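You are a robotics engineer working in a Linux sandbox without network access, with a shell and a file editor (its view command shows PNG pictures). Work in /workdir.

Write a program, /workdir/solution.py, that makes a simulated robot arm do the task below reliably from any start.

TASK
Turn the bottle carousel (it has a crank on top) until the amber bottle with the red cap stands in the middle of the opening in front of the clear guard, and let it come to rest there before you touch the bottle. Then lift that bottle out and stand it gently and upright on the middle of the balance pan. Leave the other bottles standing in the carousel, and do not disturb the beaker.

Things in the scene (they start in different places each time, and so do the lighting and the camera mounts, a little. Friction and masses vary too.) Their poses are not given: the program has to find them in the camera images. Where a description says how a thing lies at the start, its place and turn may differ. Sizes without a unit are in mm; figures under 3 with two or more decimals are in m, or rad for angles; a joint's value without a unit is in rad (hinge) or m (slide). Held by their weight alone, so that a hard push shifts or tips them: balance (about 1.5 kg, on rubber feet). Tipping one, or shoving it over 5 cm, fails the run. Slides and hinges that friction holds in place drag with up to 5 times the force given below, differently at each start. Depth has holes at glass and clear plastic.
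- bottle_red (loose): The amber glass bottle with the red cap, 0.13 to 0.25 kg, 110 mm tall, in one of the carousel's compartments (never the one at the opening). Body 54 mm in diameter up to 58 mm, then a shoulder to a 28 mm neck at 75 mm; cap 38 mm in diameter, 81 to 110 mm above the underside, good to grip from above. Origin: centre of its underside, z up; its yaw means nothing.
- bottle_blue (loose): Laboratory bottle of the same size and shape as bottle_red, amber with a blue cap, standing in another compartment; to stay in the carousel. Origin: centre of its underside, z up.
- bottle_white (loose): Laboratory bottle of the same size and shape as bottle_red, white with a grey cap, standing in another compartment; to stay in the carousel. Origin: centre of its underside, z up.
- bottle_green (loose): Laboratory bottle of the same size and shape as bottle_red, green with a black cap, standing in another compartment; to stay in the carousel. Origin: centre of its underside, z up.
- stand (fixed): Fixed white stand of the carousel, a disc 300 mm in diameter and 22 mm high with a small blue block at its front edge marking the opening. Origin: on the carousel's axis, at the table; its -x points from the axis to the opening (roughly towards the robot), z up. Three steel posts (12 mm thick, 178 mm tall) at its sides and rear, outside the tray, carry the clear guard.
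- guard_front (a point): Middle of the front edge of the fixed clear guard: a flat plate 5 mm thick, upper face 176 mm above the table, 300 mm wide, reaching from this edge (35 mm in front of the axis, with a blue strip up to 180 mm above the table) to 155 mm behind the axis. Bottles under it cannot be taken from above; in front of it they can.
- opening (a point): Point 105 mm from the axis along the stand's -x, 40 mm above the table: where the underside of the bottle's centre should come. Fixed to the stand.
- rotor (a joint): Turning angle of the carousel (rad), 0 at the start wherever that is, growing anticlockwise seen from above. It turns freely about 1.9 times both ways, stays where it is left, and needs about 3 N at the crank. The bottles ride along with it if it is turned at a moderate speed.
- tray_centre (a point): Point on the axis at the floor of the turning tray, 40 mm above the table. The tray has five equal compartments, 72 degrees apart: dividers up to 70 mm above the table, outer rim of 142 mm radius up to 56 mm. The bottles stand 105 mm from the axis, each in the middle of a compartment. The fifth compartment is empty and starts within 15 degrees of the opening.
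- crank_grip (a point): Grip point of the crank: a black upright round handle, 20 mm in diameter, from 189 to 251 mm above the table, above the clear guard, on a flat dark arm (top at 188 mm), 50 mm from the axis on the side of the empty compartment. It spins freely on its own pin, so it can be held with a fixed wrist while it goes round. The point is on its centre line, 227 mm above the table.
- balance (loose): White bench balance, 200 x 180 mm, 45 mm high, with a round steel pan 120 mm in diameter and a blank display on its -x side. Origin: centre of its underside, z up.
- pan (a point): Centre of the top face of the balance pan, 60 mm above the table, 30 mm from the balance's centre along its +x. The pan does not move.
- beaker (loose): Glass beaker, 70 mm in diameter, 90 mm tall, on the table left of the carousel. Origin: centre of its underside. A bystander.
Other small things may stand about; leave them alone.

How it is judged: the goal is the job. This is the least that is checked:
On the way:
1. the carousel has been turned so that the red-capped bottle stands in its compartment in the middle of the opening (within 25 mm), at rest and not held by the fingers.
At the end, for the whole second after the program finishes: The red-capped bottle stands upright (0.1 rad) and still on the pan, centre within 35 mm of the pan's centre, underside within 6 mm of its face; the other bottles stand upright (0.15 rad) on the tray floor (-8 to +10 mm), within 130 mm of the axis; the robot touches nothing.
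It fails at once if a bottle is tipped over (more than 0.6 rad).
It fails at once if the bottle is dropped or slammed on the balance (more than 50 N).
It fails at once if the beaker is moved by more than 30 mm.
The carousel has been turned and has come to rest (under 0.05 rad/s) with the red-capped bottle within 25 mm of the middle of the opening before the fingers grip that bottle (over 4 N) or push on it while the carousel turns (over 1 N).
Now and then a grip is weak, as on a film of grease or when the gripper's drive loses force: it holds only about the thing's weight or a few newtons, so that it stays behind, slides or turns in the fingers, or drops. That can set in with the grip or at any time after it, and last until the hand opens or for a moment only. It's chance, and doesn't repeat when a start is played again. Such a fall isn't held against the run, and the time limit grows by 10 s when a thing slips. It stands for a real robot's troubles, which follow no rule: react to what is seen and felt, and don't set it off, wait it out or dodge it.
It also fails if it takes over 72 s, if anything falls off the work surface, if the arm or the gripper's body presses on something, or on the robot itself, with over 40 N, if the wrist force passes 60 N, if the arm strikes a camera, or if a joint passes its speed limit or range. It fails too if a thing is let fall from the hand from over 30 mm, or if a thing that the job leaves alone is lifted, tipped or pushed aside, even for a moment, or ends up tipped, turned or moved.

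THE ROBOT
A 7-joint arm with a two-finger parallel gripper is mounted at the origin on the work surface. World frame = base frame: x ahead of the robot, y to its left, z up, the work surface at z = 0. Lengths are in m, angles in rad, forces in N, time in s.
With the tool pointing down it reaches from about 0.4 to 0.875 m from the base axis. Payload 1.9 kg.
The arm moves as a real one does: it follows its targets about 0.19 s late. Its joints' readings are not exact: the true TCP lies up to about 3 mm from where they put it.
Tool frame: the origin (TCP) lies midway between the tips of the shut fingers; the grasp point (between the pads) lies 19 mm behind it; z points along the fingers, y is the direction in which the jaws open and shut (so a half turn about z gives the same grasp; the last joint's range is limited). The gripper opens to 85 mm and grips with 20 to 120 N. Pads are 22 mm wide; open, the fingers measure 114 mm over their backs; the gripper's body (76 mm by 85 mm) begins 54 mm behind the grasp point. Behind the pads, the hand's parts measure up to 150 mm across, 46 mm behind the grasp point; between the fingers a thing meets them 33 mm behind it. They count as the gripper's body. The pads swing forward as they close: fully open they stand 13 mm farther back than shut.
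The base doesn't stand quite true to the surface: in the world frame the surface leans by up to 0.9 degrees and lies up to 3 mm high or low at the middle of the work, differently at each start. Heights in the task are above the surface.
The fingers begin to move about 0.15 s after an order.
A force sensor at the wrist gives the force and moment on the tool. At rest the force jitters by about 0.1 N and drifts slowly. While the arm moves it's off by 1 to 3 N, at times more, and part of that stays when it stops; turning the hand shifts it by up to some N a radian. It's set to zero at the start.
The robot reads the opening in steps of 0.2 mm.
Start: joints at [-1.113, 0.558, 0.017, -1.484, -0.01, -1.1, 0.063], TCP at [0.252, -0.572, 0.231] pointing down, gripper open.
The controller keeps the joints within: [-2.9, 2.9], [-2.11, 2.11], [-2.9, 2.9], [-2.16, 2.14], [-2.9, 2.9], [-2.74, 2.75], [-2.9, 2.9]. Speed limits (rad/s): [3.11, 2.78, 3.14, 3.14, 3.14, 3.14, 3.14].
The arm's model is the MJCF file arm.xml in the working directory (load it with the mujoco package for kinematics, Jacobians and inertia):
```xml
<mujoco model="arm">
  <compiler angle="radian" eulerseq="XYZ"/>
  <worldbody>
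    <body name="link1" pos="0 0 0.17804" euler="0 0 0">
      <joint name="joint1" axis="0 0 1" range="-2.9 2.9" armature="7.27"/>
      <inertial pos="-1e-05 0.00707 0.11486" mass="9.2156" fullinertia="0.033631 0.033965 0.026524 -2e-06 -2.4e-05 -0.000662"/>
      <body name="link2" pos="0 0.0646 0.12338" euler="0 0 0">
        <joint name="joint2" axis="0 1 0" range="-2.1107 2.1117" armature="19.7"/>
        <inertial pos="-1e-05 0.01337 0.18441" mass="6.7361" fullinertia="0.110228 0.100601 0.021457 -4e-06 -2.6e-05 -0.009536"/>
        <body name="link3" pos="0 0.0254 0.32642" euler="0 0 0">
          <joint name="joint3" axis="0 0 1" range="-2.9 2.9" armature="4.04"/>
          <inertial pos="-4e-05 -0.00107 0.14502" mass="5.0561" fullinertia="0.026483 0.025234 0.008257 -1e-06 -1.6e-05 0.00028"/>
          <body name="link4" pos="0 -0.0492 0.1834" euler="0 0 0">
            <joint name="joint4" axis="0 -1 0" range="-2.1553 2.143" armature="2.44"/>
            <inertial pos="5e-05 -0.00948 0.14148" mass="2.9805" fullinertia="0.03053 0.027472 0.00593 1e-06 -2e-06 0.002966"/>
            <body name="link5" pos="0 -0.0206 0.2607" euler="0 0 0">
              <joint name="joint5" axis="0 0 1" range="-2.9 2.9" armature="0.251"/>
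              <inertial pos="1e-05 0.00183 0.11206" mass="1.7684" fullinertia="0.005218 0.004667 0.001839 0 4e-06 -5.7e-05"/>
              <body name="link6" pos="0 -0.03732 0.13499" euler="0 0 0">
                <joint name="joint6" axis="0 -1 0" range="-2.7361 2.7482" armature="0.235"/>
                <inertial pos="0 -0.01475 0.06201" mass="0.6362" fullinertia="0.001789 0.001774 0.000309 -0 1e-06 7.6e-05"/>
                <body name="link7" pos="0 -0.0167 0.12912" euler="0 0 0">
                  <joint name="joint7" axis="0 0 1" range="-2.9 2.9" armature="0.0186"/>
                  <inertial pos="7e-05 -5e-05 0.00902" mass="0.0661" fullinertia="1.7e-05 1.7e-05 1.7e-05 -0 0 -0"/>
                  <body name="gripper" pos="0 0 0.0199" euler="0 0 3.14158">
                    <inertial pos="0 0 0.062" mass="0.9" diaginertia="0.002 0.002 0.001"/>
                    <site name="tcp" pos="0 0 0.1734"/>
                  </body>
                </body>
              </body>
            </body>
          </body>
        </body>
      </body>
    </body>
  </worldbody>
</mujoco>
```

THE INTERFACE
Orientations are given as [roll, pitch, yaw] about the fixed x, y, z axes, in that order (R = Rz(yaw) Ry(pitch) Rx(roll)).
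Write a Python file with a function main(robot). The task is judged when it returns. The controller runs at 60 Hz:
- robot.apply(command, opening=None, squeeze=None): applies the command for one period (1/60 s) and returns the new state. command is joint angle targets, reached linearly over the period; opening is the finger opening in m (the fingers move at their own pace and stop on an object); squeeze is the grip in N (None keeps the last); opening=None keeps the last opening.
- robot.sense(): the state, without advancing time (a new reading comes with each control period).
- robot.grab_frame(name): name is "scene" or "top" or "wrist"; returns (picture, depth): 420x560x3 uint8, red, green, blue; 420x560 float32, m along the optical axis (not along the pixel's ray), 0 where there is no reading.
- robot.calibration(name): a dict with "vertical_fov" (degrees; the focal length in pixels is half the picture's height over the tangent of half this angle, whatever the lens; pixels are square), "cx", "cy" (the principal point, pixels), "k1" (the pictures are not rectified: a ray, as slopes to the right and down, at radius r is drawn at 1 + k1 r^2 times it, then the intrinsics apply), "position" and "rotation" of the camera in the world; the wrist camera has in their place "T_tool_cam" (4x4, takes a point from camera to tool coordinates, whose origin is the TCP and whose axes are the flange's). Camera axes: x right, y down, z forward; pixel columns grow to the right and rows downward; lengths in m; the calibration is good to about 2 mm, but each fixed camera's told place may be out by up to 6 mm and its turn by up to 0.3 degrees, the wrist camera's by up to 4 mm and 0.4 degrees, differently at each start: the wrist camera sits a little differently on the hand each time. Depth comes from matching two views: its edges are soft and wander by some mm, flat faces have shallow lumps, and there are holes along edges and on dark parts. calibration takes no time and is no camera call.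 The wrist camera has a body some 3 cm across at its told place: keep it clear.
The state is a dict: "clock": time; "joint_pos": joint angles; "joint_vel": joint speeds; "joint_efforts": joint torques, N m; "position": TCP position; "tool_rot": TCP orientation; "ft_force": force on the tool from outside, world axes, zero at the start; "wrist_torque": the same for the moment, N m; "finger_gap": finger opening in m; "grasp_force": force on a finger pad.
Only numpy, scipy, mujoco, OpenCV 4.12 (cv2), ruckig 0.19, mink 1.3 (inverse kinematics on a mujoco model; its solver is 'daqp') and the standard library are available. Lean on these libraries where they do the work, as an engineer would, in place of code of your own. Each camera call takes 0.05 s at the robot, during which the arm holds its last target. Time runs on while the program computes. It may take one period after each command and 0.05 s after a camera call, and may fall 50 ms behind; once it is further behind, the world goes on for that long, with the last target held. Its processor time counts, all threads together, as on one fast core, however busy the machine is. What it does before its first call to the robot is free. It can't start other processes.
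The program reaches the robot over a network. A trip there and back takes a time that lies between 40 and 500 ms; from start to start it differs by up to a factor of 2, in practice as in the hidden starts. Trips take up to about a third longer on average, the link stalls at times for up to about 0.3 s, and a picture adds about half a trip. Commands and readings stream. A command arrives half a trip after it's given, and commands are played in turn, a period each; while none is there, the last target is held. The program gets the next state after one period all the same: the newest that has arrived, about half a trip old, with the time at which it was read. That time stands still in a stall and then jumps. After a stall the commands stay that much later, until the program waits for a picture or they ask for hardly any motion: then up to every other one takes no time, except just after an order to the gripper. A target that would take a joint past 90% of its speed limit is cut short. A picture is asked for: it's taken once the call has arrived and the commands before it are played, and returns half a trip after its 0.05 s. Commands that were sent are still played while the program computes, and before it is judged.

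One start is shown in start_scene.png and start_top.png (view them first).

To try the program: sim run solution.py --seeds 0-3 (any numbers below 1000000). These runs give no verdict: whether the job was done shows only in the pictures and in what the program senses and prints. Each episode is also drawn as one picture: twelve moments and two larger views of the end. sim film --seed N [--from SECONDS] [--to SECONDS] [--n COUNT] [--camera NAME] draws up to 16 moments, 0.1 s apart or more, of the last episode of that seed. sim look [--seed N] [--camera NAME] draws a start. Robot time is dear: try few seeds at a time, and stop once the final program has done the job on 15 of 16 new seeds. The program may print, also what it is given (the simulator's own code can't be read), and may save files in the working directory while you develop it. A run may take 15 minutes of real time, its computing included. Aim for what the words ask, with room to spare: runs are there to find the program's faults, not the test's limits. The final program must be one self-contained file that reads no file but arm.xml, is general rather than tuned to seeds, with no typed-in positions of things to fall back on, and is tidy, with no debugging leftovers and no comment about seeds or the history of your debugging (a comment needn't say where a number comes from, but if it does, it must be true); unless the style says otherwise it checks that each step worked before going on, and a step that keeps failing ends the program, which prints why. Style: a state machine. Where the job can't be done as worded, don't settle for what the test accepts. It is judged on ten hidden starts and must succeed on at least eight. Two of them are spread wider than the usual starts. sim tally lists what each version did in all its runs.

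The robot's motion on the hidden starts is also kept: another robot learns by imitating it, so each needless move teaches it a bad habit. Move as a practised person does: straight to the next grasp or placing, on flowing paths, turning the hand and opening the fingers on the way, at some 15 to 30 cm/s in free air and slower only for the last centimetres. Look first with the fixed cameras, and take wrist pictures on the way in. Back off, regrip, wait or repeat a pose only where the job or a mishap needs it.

View /workdir/start_scene.png

View /workdir/start_top.png

```bash
cd /workdir; ls -la; sim --help; sim run --help; sim look --help; sim film --help; nproc; python3 -c "import matplotlib; print('mpl')"
```

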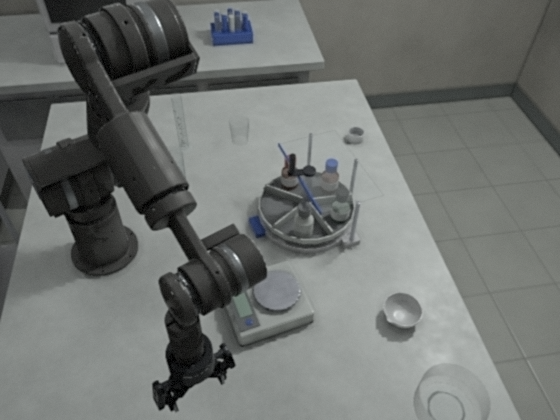

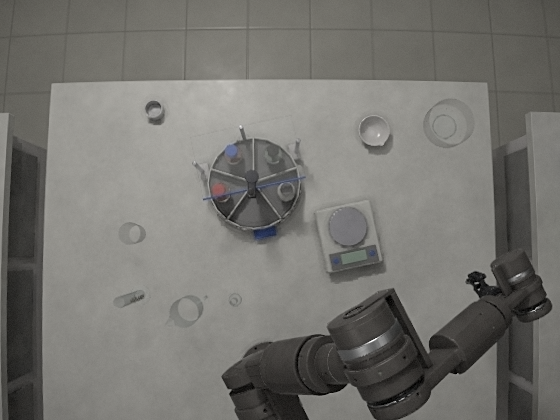

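```text
total 588
drwxr-xr-x  3 agent agent   4096 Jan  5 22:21 .
drwxr-xr-x 23 root  root    4096 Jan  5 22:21 ..
-rw-r--r--  1 agent agent   2421 Jan  1  1970 arm.xml
drwxr-xr-x  2 agent agent   4096 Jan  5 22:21 pics
-rw-r--r--  1 agent agent 295247 Jan  1  1970 start_scene.png
-rw-r--r--  1 agent agent 283630 Jan  1  1970 start_top.png
usage: sim [-h] {run,look,film,tally} ...

positional arguments:
  {run,look,film,tally}

options:
  -h, --help            show this help message and exit
usage: sim run [-h] [--seeds SEEDS] [--film] program

positional arguments:
  program

options:
  -h, --help     show this help message and exit
  --seeds SEEDS
  --film
usage: sim look [-h] [--seed SEED] [--camera CAMERA]

options:
  -h, --help       show this help message and exit
  --seed SEED
  --camera CAMERA
usage: sim film [-h] [--seed SEED] [--from START] [--to STOP] [--n N]
                [--camera CAMERA]

options:
  -h, --help       show this help message and exit
  --seed SEED
  --from START
  --to STOP
  --n N
  --camera CAMERA
4
Traceback (most recent call last):
  File "<string>", line 1, in <module>
    import matplotlib; print('mpl')
    ^^^^^^^^^^^^^^^^^
ModuleNotFoundError: No module named 'matplotlib'
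```

```bash
cd /workdir; mkdir -p data dev; cat > dev/cap.py <<'E'
import numpy as np, pickle, time, os
def main(robot):
    d={}
    s=robot.sense(); d['s']=s
    for n in ['top','scene','wrist']:
        t=robot.sense()['clock']
        d[n]=robot.grab_frame(n); d[n+'_cal']=robot.calibration(n)
        print(n,t,robot.sense()['clock'])
    d['top2']=robot.grab_frame('top')
    k=time.time_ns()
    pickle.dump(d,open(f'data/cap_{k}.pkl','wb'))
    print(k)
    print(s)
    for n in ['top','scene','wrist']: print(d[n+'_cal'])
E
sim run dev/cap.py --seeds 0-5; ls data pics
```

```text
seed 0: ran (1.94 s)
  peaks (forces smoothed over 0.04 s; joint_speed as a share of its limit): {'wrist_N': 0.08, 'joint_speed': 0.0}
  printed:
    top 0.0 0.1167
    scene 0.1167 0.2667
    wrist 0.2667 0.45
    1799187797772373700
    {'clock': 0.0, 'joint_pos': array([-1.11279562,  0.55885886,  0.01739798, -1.48482751, -0.01020727,
           -1.09960941,  0.06260557]), 'joint_vel': array([-7.25525004e-04, -3.15822568e-04, -5.69595521e-04, -1.73372506e-04,
            1.98433975e-04,  1.64750490e-03,  6.07424294e-05]), 'joint_efforts': array([-2.87710560e-01, -7.71188591e+01, -2.41374132e+00,  1.50621571e+01,
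           -7.27180304e-01,  1.51050667e-02,  2.82444351e-02]), 'position': array([ 0.25181016, -0.57166497,  0.23041577]), 'tool_rot': array([-3.14155689e+00,  1.61872814e-03, -1.15598577e+00]), 'ft_force': array([0., 0., 0.]), 'wrist_torque': array([-0.00147841, -0.00095629, -0.00222376]), 'grasp_force': 0.0, 'finger_gap': 0.085306}
    {'vertical_fov': 47.74881875443041, 'cx': 277.2354376213245, 'cy': 204.75558651453395, 'k1': -0.12429940660480009, 'position': array([ 0.38220981, -0.03122071,  1.5307851 ]), 'rotation': array([-3.03966238,  0.00697094, -1.57814124])}
    {'vertical_fov': 45.03069069711983, 'cx': 279.74425532571786, 'cy': 201.40568238097018, 'k1': 0.006070800487899322, 'position': array([ 0.3276857 , -0.9841493 ,  1.15649199]), 'rotation': array([-2.3658983 ,  0.00470938, -0.1902954 ])}
    {'vertical_fov': 64.89307287845915, 'cx': 278.41129393085856, 'cy': 212.36681918880367, 'k1': -0.027637624323539067, 'T_tool_cam': array([[-4.39213569e-05, -9.56140992e-01, -2.92906814e-01,
             7.49131616e-02],
           [ 9.99999781e-01, -2.35621115e-04,  6.19192353e-04,
             1.82760254e-02],
           [-6.61050221e-04, -2.92906723e-01,  9.56140792e-01,
            -1.43170207e-01],
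           [ 0.00000000e+00,  0.00000000e+00,  0.00000000e+00,
             1.00000000e+00]])}
seed 1: ran (1.97 s)
  peaks (forces smoothed over 0.04 s; joint_speed as a share of its limit): {'wrist_N': 0.09, 'joint_speed': 0.0}
  printed:
    top 0.0 0.125
    scene 0.125 0.2917
    wrist 0.2917 0.4667
    1799187797502613927
    {'clock': 0.0, 'joint_pos': array([-1.11281586,  0.55886533,  0.01738328, -1.48483046, -0.01021011,
           -1.0995992 ,  0.06259841]), 'joint_vel': array([-0.00068213, -0.00027714,  0.00085397,  0.00025475,  0.00062252,
            0.00099115,  0.00036418]), 'joint_efforts': array([ 5.11647160e-01, -7.71093999e+01, -2.13743723e+00,  1.98666166e+01,
           -6.68730692e-01,  2.11323294e-02,  2.76874074e-02]), 'position': array([ 0.25179042, -0.57167407,  0.23041174]), 'tool_rot': array([-3.14156701e+00,  1.61746019e-03, -1.15601001e+00]), 'ft_force': array([0., 0., 0.]), 'wrist_torque': array([ 0.00219443, -0.00502076,  0.00148544]), 'grasp_force': 0.0, 'finger_gap': 0.085306}
    {'vertical_fov': 47.74881875443041, 'cx': 277.2354376213245, 'cy': 204.75558651453395, 'k1': -0.12429940660480009, 'position': array([ 0.38356675, -0.00659271,  1.55088722]), 'rotation': array([-3.04416183e+00,  2.61593231e-03, -1.59092005e+00])}
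    {'vertical_fov': 45.03069069711983, 'cx': 279.74425532571786, 'cy': 201.40568238097018, 'k1': 0.006070800487899322, 'position': array([ 0.34413962, -0.9949516 ,  1.12637923]), 'rotation': array([-2.34313274,  0.00717742, -0.17344868])}
    {'vertical_fov': 64.89307287845915, 'cx': 278.41129393085856, 'cy': 212.36681918880367, 'k1': -0.027637624323539067, 'T_tool_cam': array([[-4.39213569e-05, -9.56140992e-01, -2.92906814e-01,
             7.49129406e-02],
           [ 9.99999781e-01, -2.35621115e-04,  6.19192353e-04,
             1.82783644e-02],
           [-6.61050221e-04, -2.92906723e-01,  9.56140792e-01,
            -1.43170619e-01],
           [ 0.00000000e+00,  0.00000000e+00,  0.00000000e+00,
             1.00000000e+00]])}
seed 2: ran (1.97 s)
  peaks (forces smoothed over 0.04 s; joint_speed as a share of its limit): {'wrist_N': 0.09, 'joint_speed': 0.0}
  printed:
    top 0.0 0.125
    scene 0.125 0.3
    wrist 0.3 0.4667
    1799187797344930234
    {'clock': 0.0, 'joint_pos': array([-1.1127816 ,  0.55886198,  0.01739766, -1.48482803, -0.01020935,
           -1.09959686,  0.06260112]), 'joint_vel': array([ 4.87750621e-04,  6.07356436e-05,  4.04422834e-04, -9.20982684e-04,
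            5.95246896e-04,  2.67828388e-04,  2.90660619e-05]), 'joint_efforts': array([-4.73964198e-01, -7.70835214e+01, -2.50613273e+00,  1.98739724e+01,
           -7.26450252e-01,  1.93797866e-02, -4.93316480e-03]), 'position': array([ 0.25181913, -0.57166497,  0.23041375]), 'tool_rot': array([-3.14155829e+00,  1.60972327e-03, -1.15596662e+00]), 'ft_force': array([0., 0., 0.]), 'wrist_torque': array([ 0.00055266,  0.00288326, -0.00157033]), 'grasp_force': 0.0, 'finger_gap': 0.085306}
    {'vertical_fov': 47.74881875443041, 'cx': 277.2354376213245, 'cy': 204.75558651453395, 'k1': -0.12429940660480009, 'position': array([ 0.37163367, -0.00708684,  1.5537103 ]), 'rotation': array([-3.03217266, -0.01157036, -1.55627155])}
    {'vertical_fov': 45.03069069711983, 'cx': 279.74425532571786, 'cy': 201.40568238097018, 'k1': 0.006070800487899322, 'position': array([ 0.34366752, -0.98019036,  1.13653747]), 'rotation': array([-2.3661665 ,  0.02071178, -0.20747712])}
    {'vertical_fov': 64.89307287845915, 'cx': 278.41129393085856, 'cy': 212.36681918880367, 'k1': -0.027637624323539067, 'T_tool_cam': array([[-4.39213569e-05, -9.56140992e-01, -2.92906814e-01,
             7.49136680e-02],
           [ 9.99999781e-01, -2.35621115e-04,  6.19192353e-04,
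             1.82798176e-02],
           [-6.61050221e-04, -2.92906723e-01,  9.56140792e-01,
            -1.43170447e-01],
           [ 0.00000000e+00,  0.00000000e+00,  0.00000000e+00,
             1.00000000e+00]])}
seed 3: ran (1.8 s)
  peaks (forces smoothed over 0.04 s; joint_speed as a share of its limit): {'wrist_N': 0.07, 'joint_speed': 0.0}
  printed:
    top 0.0 0.1
    scene 0.1 0.225
    wrist 0.225 0.35
    1799187797322150188
    {'clock': 0.0, 'joint_pos': array([-1.1127769 ,  0.55887145,  0.01740205, -1.48482575, -0.01019873,
           -1.09959833,  0.06260187]), 'joint_vel': array([-2.08134501e-04, -2.14957792e-04,  6.54710258e-05, -4.70747391e-04,
            1.28864877e-05, -6.88010645e-04,  1.41223020e-04]), 'joint_efforts': array([-7.42824820e-01, -7.71475486e+01, -2.68147339e+00,  1.49302118e+01,
           -7.39410954e-01,  1.09620993e-02,  3.41490306e-02]), 'position': array([ 0.25182684, -0.57166144,  0.23040786]), 'tool_rot': array([-3.14154689e+00,  1.61906788e-03, -1.15596378e+00]), 'ft_force': array([0., 0., 0.]), 'wrist_torque': array([-0.00146049, -0.00203035, -0.00310475]), 'grasp_force': 0.0, 'finger_gap': 0.085306}
    {'vertical_fov': 47.74881875443041, 'cx': 277.2354376213245, 'cy': 204.75558651453395, 'k1': -0.12429940660480009, 'position': array([ 0.36563595, -0.01441841,  1.55104827]), 'rotation': array([-3.04519371,  0.00982492, -1.54731685])}
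    {'vertical_fov': 45.03069069711983, 'cx': 279.74425532571786, 'cy': 201.40568238097018, 'k1': 0.006070800487899322, 'position': array([ 0.32887205, -0.98868623,  1.13966359]), 'rotation': array([-2.36675671, -0.01127402, -0.18193041])}
    {'vertical_fov': 64.89307287845915, 'cx': 278.41129393085856, 'cy': 212.36681918880367, 'k1': -0.027637624323539067, 'T_tool_cam': array([[-4.39213569e-05, -9.56140992e-01, -2.92906814e-01,
             7.49127223e-02],
           [ 9.99999781e-01, -2.35621115e-04,  6.19192353e-04,
             1.82770249e-02],
           [-6.61050221e-04, -2.92906723e-01,  9.56140792e-01,
            -1.43170553e-01],
           [ 0.00000000e+00,  0.00000000e+00,  0.00000000e+00,
             1.00000000e+00]])}
seed 4: ran (1.89 s)
  peaks (forces smoothed over 0.04 s; joint_speed as a share of its limit): {'wrist_N': 0.03, 'joint_speed': 0.0}
  printed:
    top 0.0 0.1167
    scene 0.1167 0.2667
    wrist 0.2667 0.4167
    1799187801352713951
    {'clock': 0.0, 'joint_pos': array([-1.11281203,  0.55887852,  0.01738646, -1.48482334, -0.01020919,
           -1.09960047,  0.06259414]), 'joint_vel': array([-3.19078710e-04, -1.90808080e-04, -1.78194689e-04,  7.25704326e-05,
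            2.56583244e-04,  2.03591570e-04,  9.31075092e-05]), 'joint_efforts': array([ 4.30420565e-01, -5.04284293e+01, -2.23729064e+00,  1.50072878e+01,
           -7.05860031e-01,  4.55028145e-02, -1.23525893e-02]), 'position': array([ 0.25179559, -0.57167444,  0.23040577]), 'tool_rot': array([-3.14156473e+00,  1.62492025e-03, -1.15599970e+00]), 'ft_force': array([0., 0., 0.]), 'wrist_torque': array([ 0.00576682, -0.00414197,  0.0061929 ]), 'grasp_force': 0.0, 'finger_gap': 0.085306}
    {'vertical_fov': 47.74881875443041, 'cx': 277.2354376213245, 'cy': 204.75558651453395, 'k1': -0.12429940660480009, 'position': array([ 0.37906701, -0.01685567,  1.55692126]), 'rotation': array([-3.03799572,  0.00913954, -1.55888645])}
    {'vertical_fov': 45.03069069711983, 'cx': 279.74425532571786, 'cy': 201.40568238097018, 'k1': 0.006070800487899322, 'position': array([ 0.35363742, -0.95561303,  1.15549636]), 'rotation': array([-2.36887557,  0.01889126, -0.16731735])}
    {'vertical_fov': 64.89307287845915, 'cx': 278.41129393085856, 'cy': 212.36681918880367, 'k1': -0.027637624323539067, 'T_tool_cam': array([[-4.39213569e-05, -9.56140992e-01, -2.92906814e-01,
             7.49129109e-02],
           [ 9.99999781e-01, -2.35621115e-04,  6.19192353e-04,
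             1.82789407e-02],
           [-6.61050221e-04, -2.92906723e-01,  9.56140792e-01,
            -1.43170707e-01],
           [ 0.00000000e+00,  0.00000000e+00,  0.00000000e+00,
             1.00000000e+00]])}
seed 5: ran (1.76 s)
  peaks (forces smoothed over 0.04 s; joint_speed as a share of its limit): {'wrist_N': 0.09, 'joint_speed': 0.0}
  printed:
    top 0.0 0.1
    scene 0.1 0.2167
    wrist 0.2167 0.3167
    1799187801092455884
    {'clock': 0.0, 'joint_pos': array([-1.11278568,  0.55885377,  0.01739449, -1.48483531, -0.01020399,
           -1.09960731,  0.06259307]), 'joint_vel': array([-3.90000593e-04, -6.48754822e-04,  1.00743808e-04,  1.70163229e-05,
            5.72046322e-04, -1.09541089e-03, -6.41742584e-04]), 'joint_efforts': array([-4.00753506e-01, -7.68449974e+01, -2.43231570e+00,  1.50594854e+01,
           -7.44656362e-01,  1.98020913e-02,  4.07095550e-02]), 'position': array([ 0.25181342, -0.57165995,  0.23041626]), 'tool_rot': array([-3.14155591e+00,  1.61944353e-03, -1.15596770e+00]), 'ft_force': array([0., 0., 0.]), 'wrist_torque': array([-0.00048736,  0.00130452,  0.00209115]), 'grasp_force': 0.0, 'finger_gap': 0.085306}
    {'vertical_fov': 47.74881875443041, 'cx': 277.2354376213245, 'cy': 204.75558651453395, 'k1': -0.12429940660480009, 'position': array([ 0.37468698, -0.01587398,  1.53954289]), 'rotation': array([-3.04346971e+00, -1.04285618e-03, -1.58696574e+00])}
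    {'vertical_fov': 45.03069069711983, 'cx': 279.74425532571786, 'cy': 201.40568238097018, 'k1': 0.006070800487899322, 'position': array([ 0.33402449, -1.00137191,  1.13422538]), 'rotation': array([-2.34496109, -0.01181141, -0.18310013])}
    {'vertical_fov': 64.89307287845915, 'cx': 278.41129393085856, 'cy': 212.36681918880367, 'k1': -0.027637624323539067, 'T_tool_cam': array([[-4.39213569e-05, -9.56140992e-01, -2.92906814e-01,
             7.49136855e-02],
           [ 9.99999781e-01, -2.35621115e-04,  6.19192353e-04,
             1.82782497e-02],
           [-6.61050221e-04, -2.92906723e-01,  9.56140792e-01,
            -1.43170239e-01],
           [ 0.00000000e+00,  0.00000000e+00,  0.00000000e+00,
             1.00000000e+00]])}
6 run
data:
cap_1799187797322150188.pkl
cap_1799187797344930234.pkl
cap_1799187797502613927.pkl
cap_1799187797772373700.pkl
cap_1799187801092455884.pkl
cap_1799187801352713951.pkl

pics:
```

```bash
cd /workdir/data; mv cap_1799187797772373700.pkl s0.pkl; mv cap_1799187797502613927.pkl s1.pkl; mv cap_1799187797344930234.pkl s2.pkl; mv cap_1799187797322150188.pkl s3.pkl; mv cap_1799187801352713951.pkl s4.pkl; mv cap_1799187801092455884.pkl s5.pkl; cd ..
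cat > dev/u.py <<'E'
import numpy as np, cv2, pickle
from scipy.spatial.transform import Rotation as Rot
def cloud(dep,c):
    h,w=dep.shape; f=h/2/np.tan(np.radians(c['vertical_fov'])/2)
    u,v=np.meshgrid(np.arange(w),np.arange(h))
    xd=np.stack([(u-c['cx'])/f,(v-c['cy'])/f],-1); x=xd.copy()
    for i in range(8): x=xd/(1+c['k1']*(x**2).sum(-1,keepdims=True))
    r=np.dstack([x,np.ones((h,w))])
    return (r*dep[...,None])@Rot.from_euler('xyz',c['rotation']).as_matrix().T+c['position']
E
cat > dev/v.py <<'E'
from u import *
import sys
rows=[];full=[]
for s in range(6):
    d=pickle.load(open(f'data/s{s}.pkl','rb'))
    full.append(np.vstack([d['top'][0],d['scene'][0]]))
    row=[]
    for n in ['top','scene']:
        im,dep=d[n]; P=cloud(dep,d[n+'_cal'])
        z=cv2.applyColorMap(np.clip((P[...,2]+.02)/.29*255,0,255).astype(np.uint8),cv2.COLORMAP_TURBO); z[dep==0]=0
        sl=np.s_[100:300,170:410] if n=='top' else np.s_[130:330,180:420]
        row.append(np.hstack([cv2.resize(a[sl],None,fx=4,fy=4,interpolation=cv2.INTER_NEAREST) for a in (im[...,::-1],z)]))
    cv2.imwrite(f'pics/z{s}.png',np.vstack(row))
cv2.imwrite('pics/all.png',np.vstack([np.hstack(full[:3]),np.hstack(full[3:])])[...,::-1])
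E
python3 dev/v.py
```

View /workdir/pics/all.png

View /workdir/pics/z0.png

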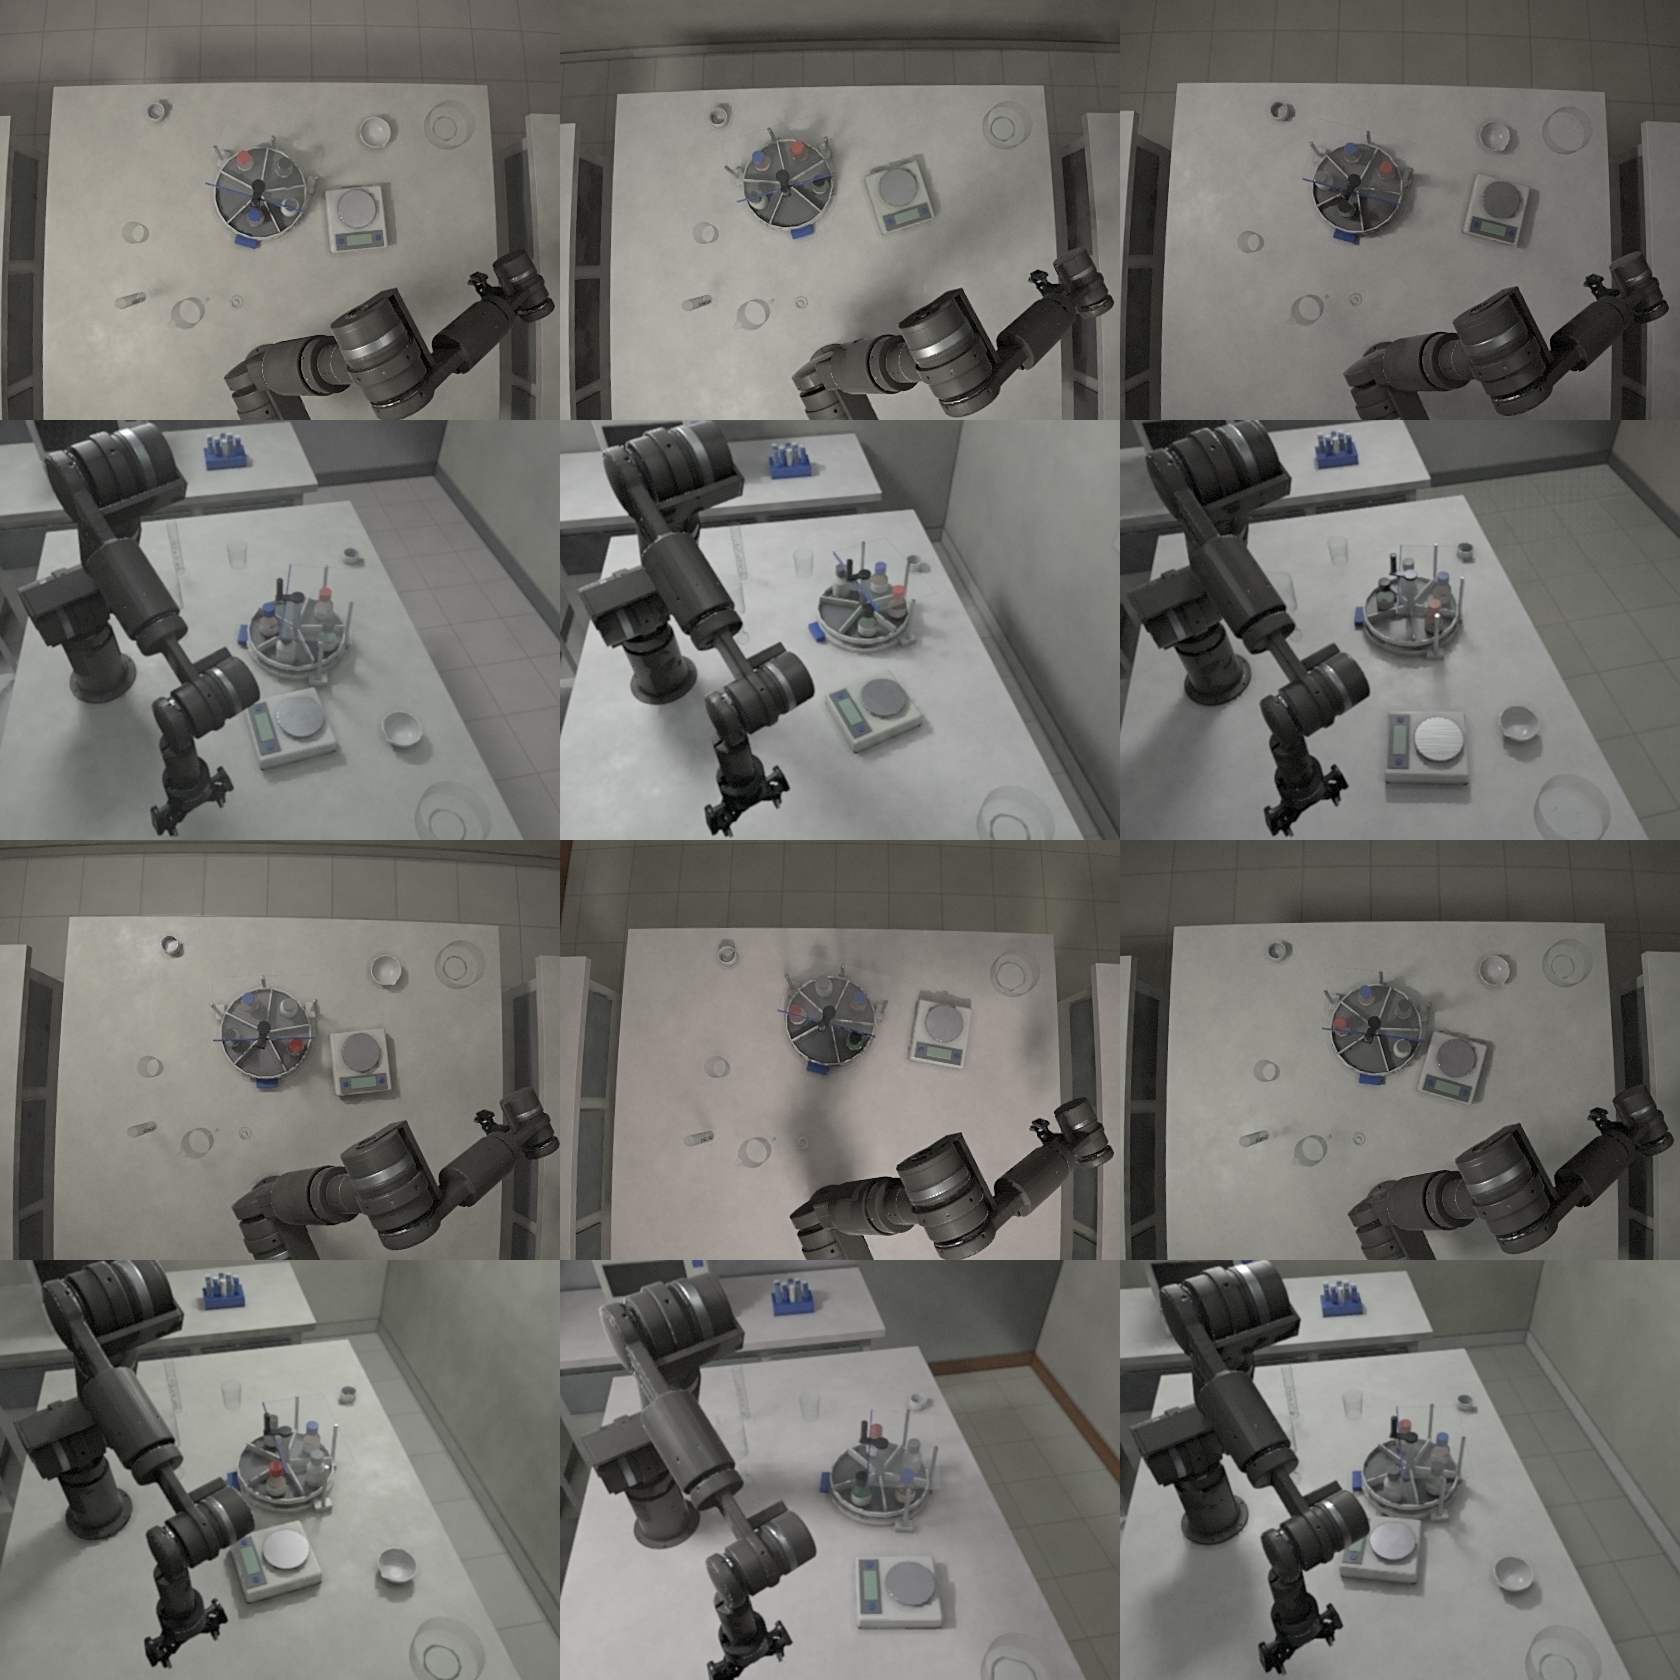

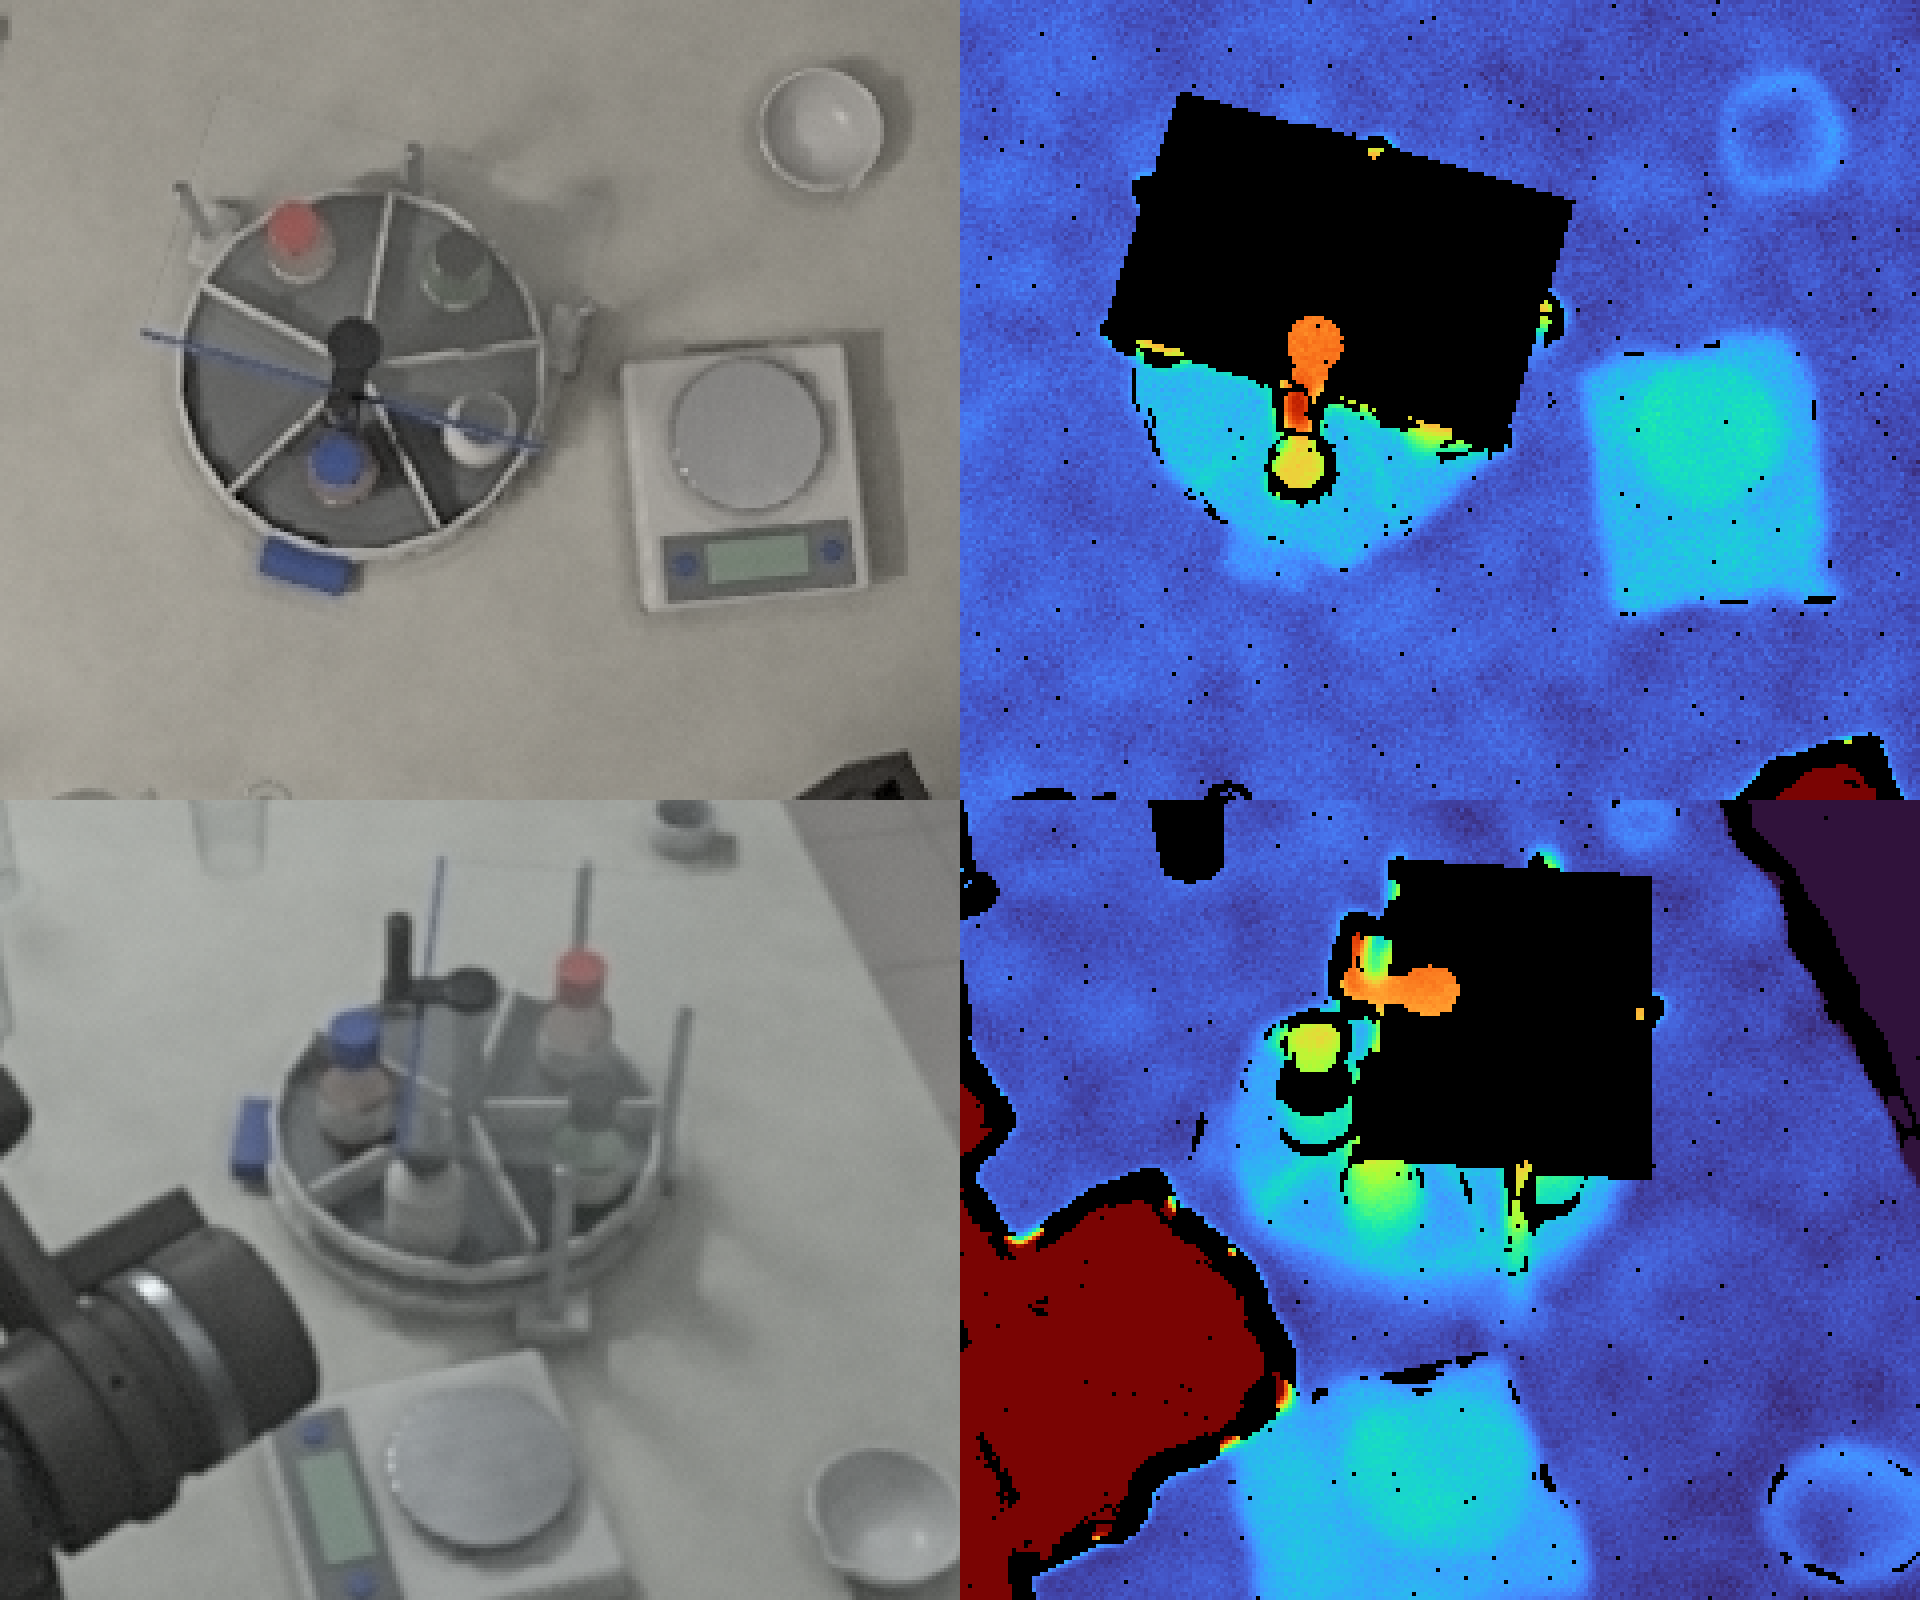

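```bash
cd /workdir; cat > dev/v2.py <<'E'
from u import *
tiles=[];res=[]
for s in range(6):
    d=pickle.load(open(f'data/s{s}.pkl','rb'))
    for n in ['scene','top']:
        im,dep=d[n]; P=cloud(dep,d[n+'_cal'])
        m=(dep>0)&(abs(P[...,2])<.035)&(P[...,0]>.2)&(P[...,0]<.9)&(abs(P[...,1])<.6)
        p=P[m];A=np.c_[p[:,0]-.6,p[:,1],np.ones(len(p))];k=np.ones(len(p),bool)
        for i in range(6):
            c=np.linalg.lstsq(A[k],p[k,2],rcond=None)[0];r=p[:,2]-A@c;k=abs(r)<2.5*r[k].std()
        print(s,n,np.degrees(c[:2]).round(2),(c[2]*1e3).round(1),(r[k].std()*1e3).round(1))
    z=P[...,2]-(P[...,0]-.6)*c[0]-P[...,1]*c[1]-c[2]
    z=cv2.applyColorMap(np.clip((z+.02)/.1*255,0,255).astype(np.uint8),cv2.COLORMAP_TURBO); z[dep==0]=0;res.append(z)
    n_,l,st,ce=cv2.connectedComponentsWithStats(cv2.erode((dep==0).astype(np.uint8),np.ones((15,15))))
    u,v=ce[1+st[1:,4].argmax()].astype(int)
    tiles.append(cv2.resize(im[v-45:v+85,u-65:u+65,::-1],None,fx=5,fy=5,interpolation=cv2.INTER_CUBIC))
cv2.imwrite('pics/a.png',np.vstack([np.hstack(tiles[:3]),np.hstack(tiles[3:])]))
cv2.imwrite('pics/b.png',np.vstack([np.hstack(res[:3]),np.hstack(res[3:])]))
cv2.imwrite('pics/c.png',cv2.resize(d['wrist'][0][...,::-1],None,fx=2,fy=2))
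E
python3 dev/v2.py
```

View /workdir/pics/a.png

View /workdir/pics/b.png

View /workdir/pics/c.png

```text
0 scene [-0.34  0.53] 4.3 3.9
0 top [-0.1   0.56] 10.3 4.5
1 scene [-0.7   0.06] -2.6 3.5
1 top [-0.74  0.29] 4.1 4.4
2 scene [0.12 0.83] 5.7 3.6
2 top [0.37 0.58] 3.0 4.6
3 scene [0.93 0.09] -12.0 3.8
3 top [0.87 0.05] -7.5 4.6
4 scene [-0.67 -0.15] 2.8 3.7
4 top [-0.67 -0.17] -4.9 4.7
5 scene [-0.12  0.67] -2.1 3.7
5 top [-0.05  0.71] -5.6 4.7
```

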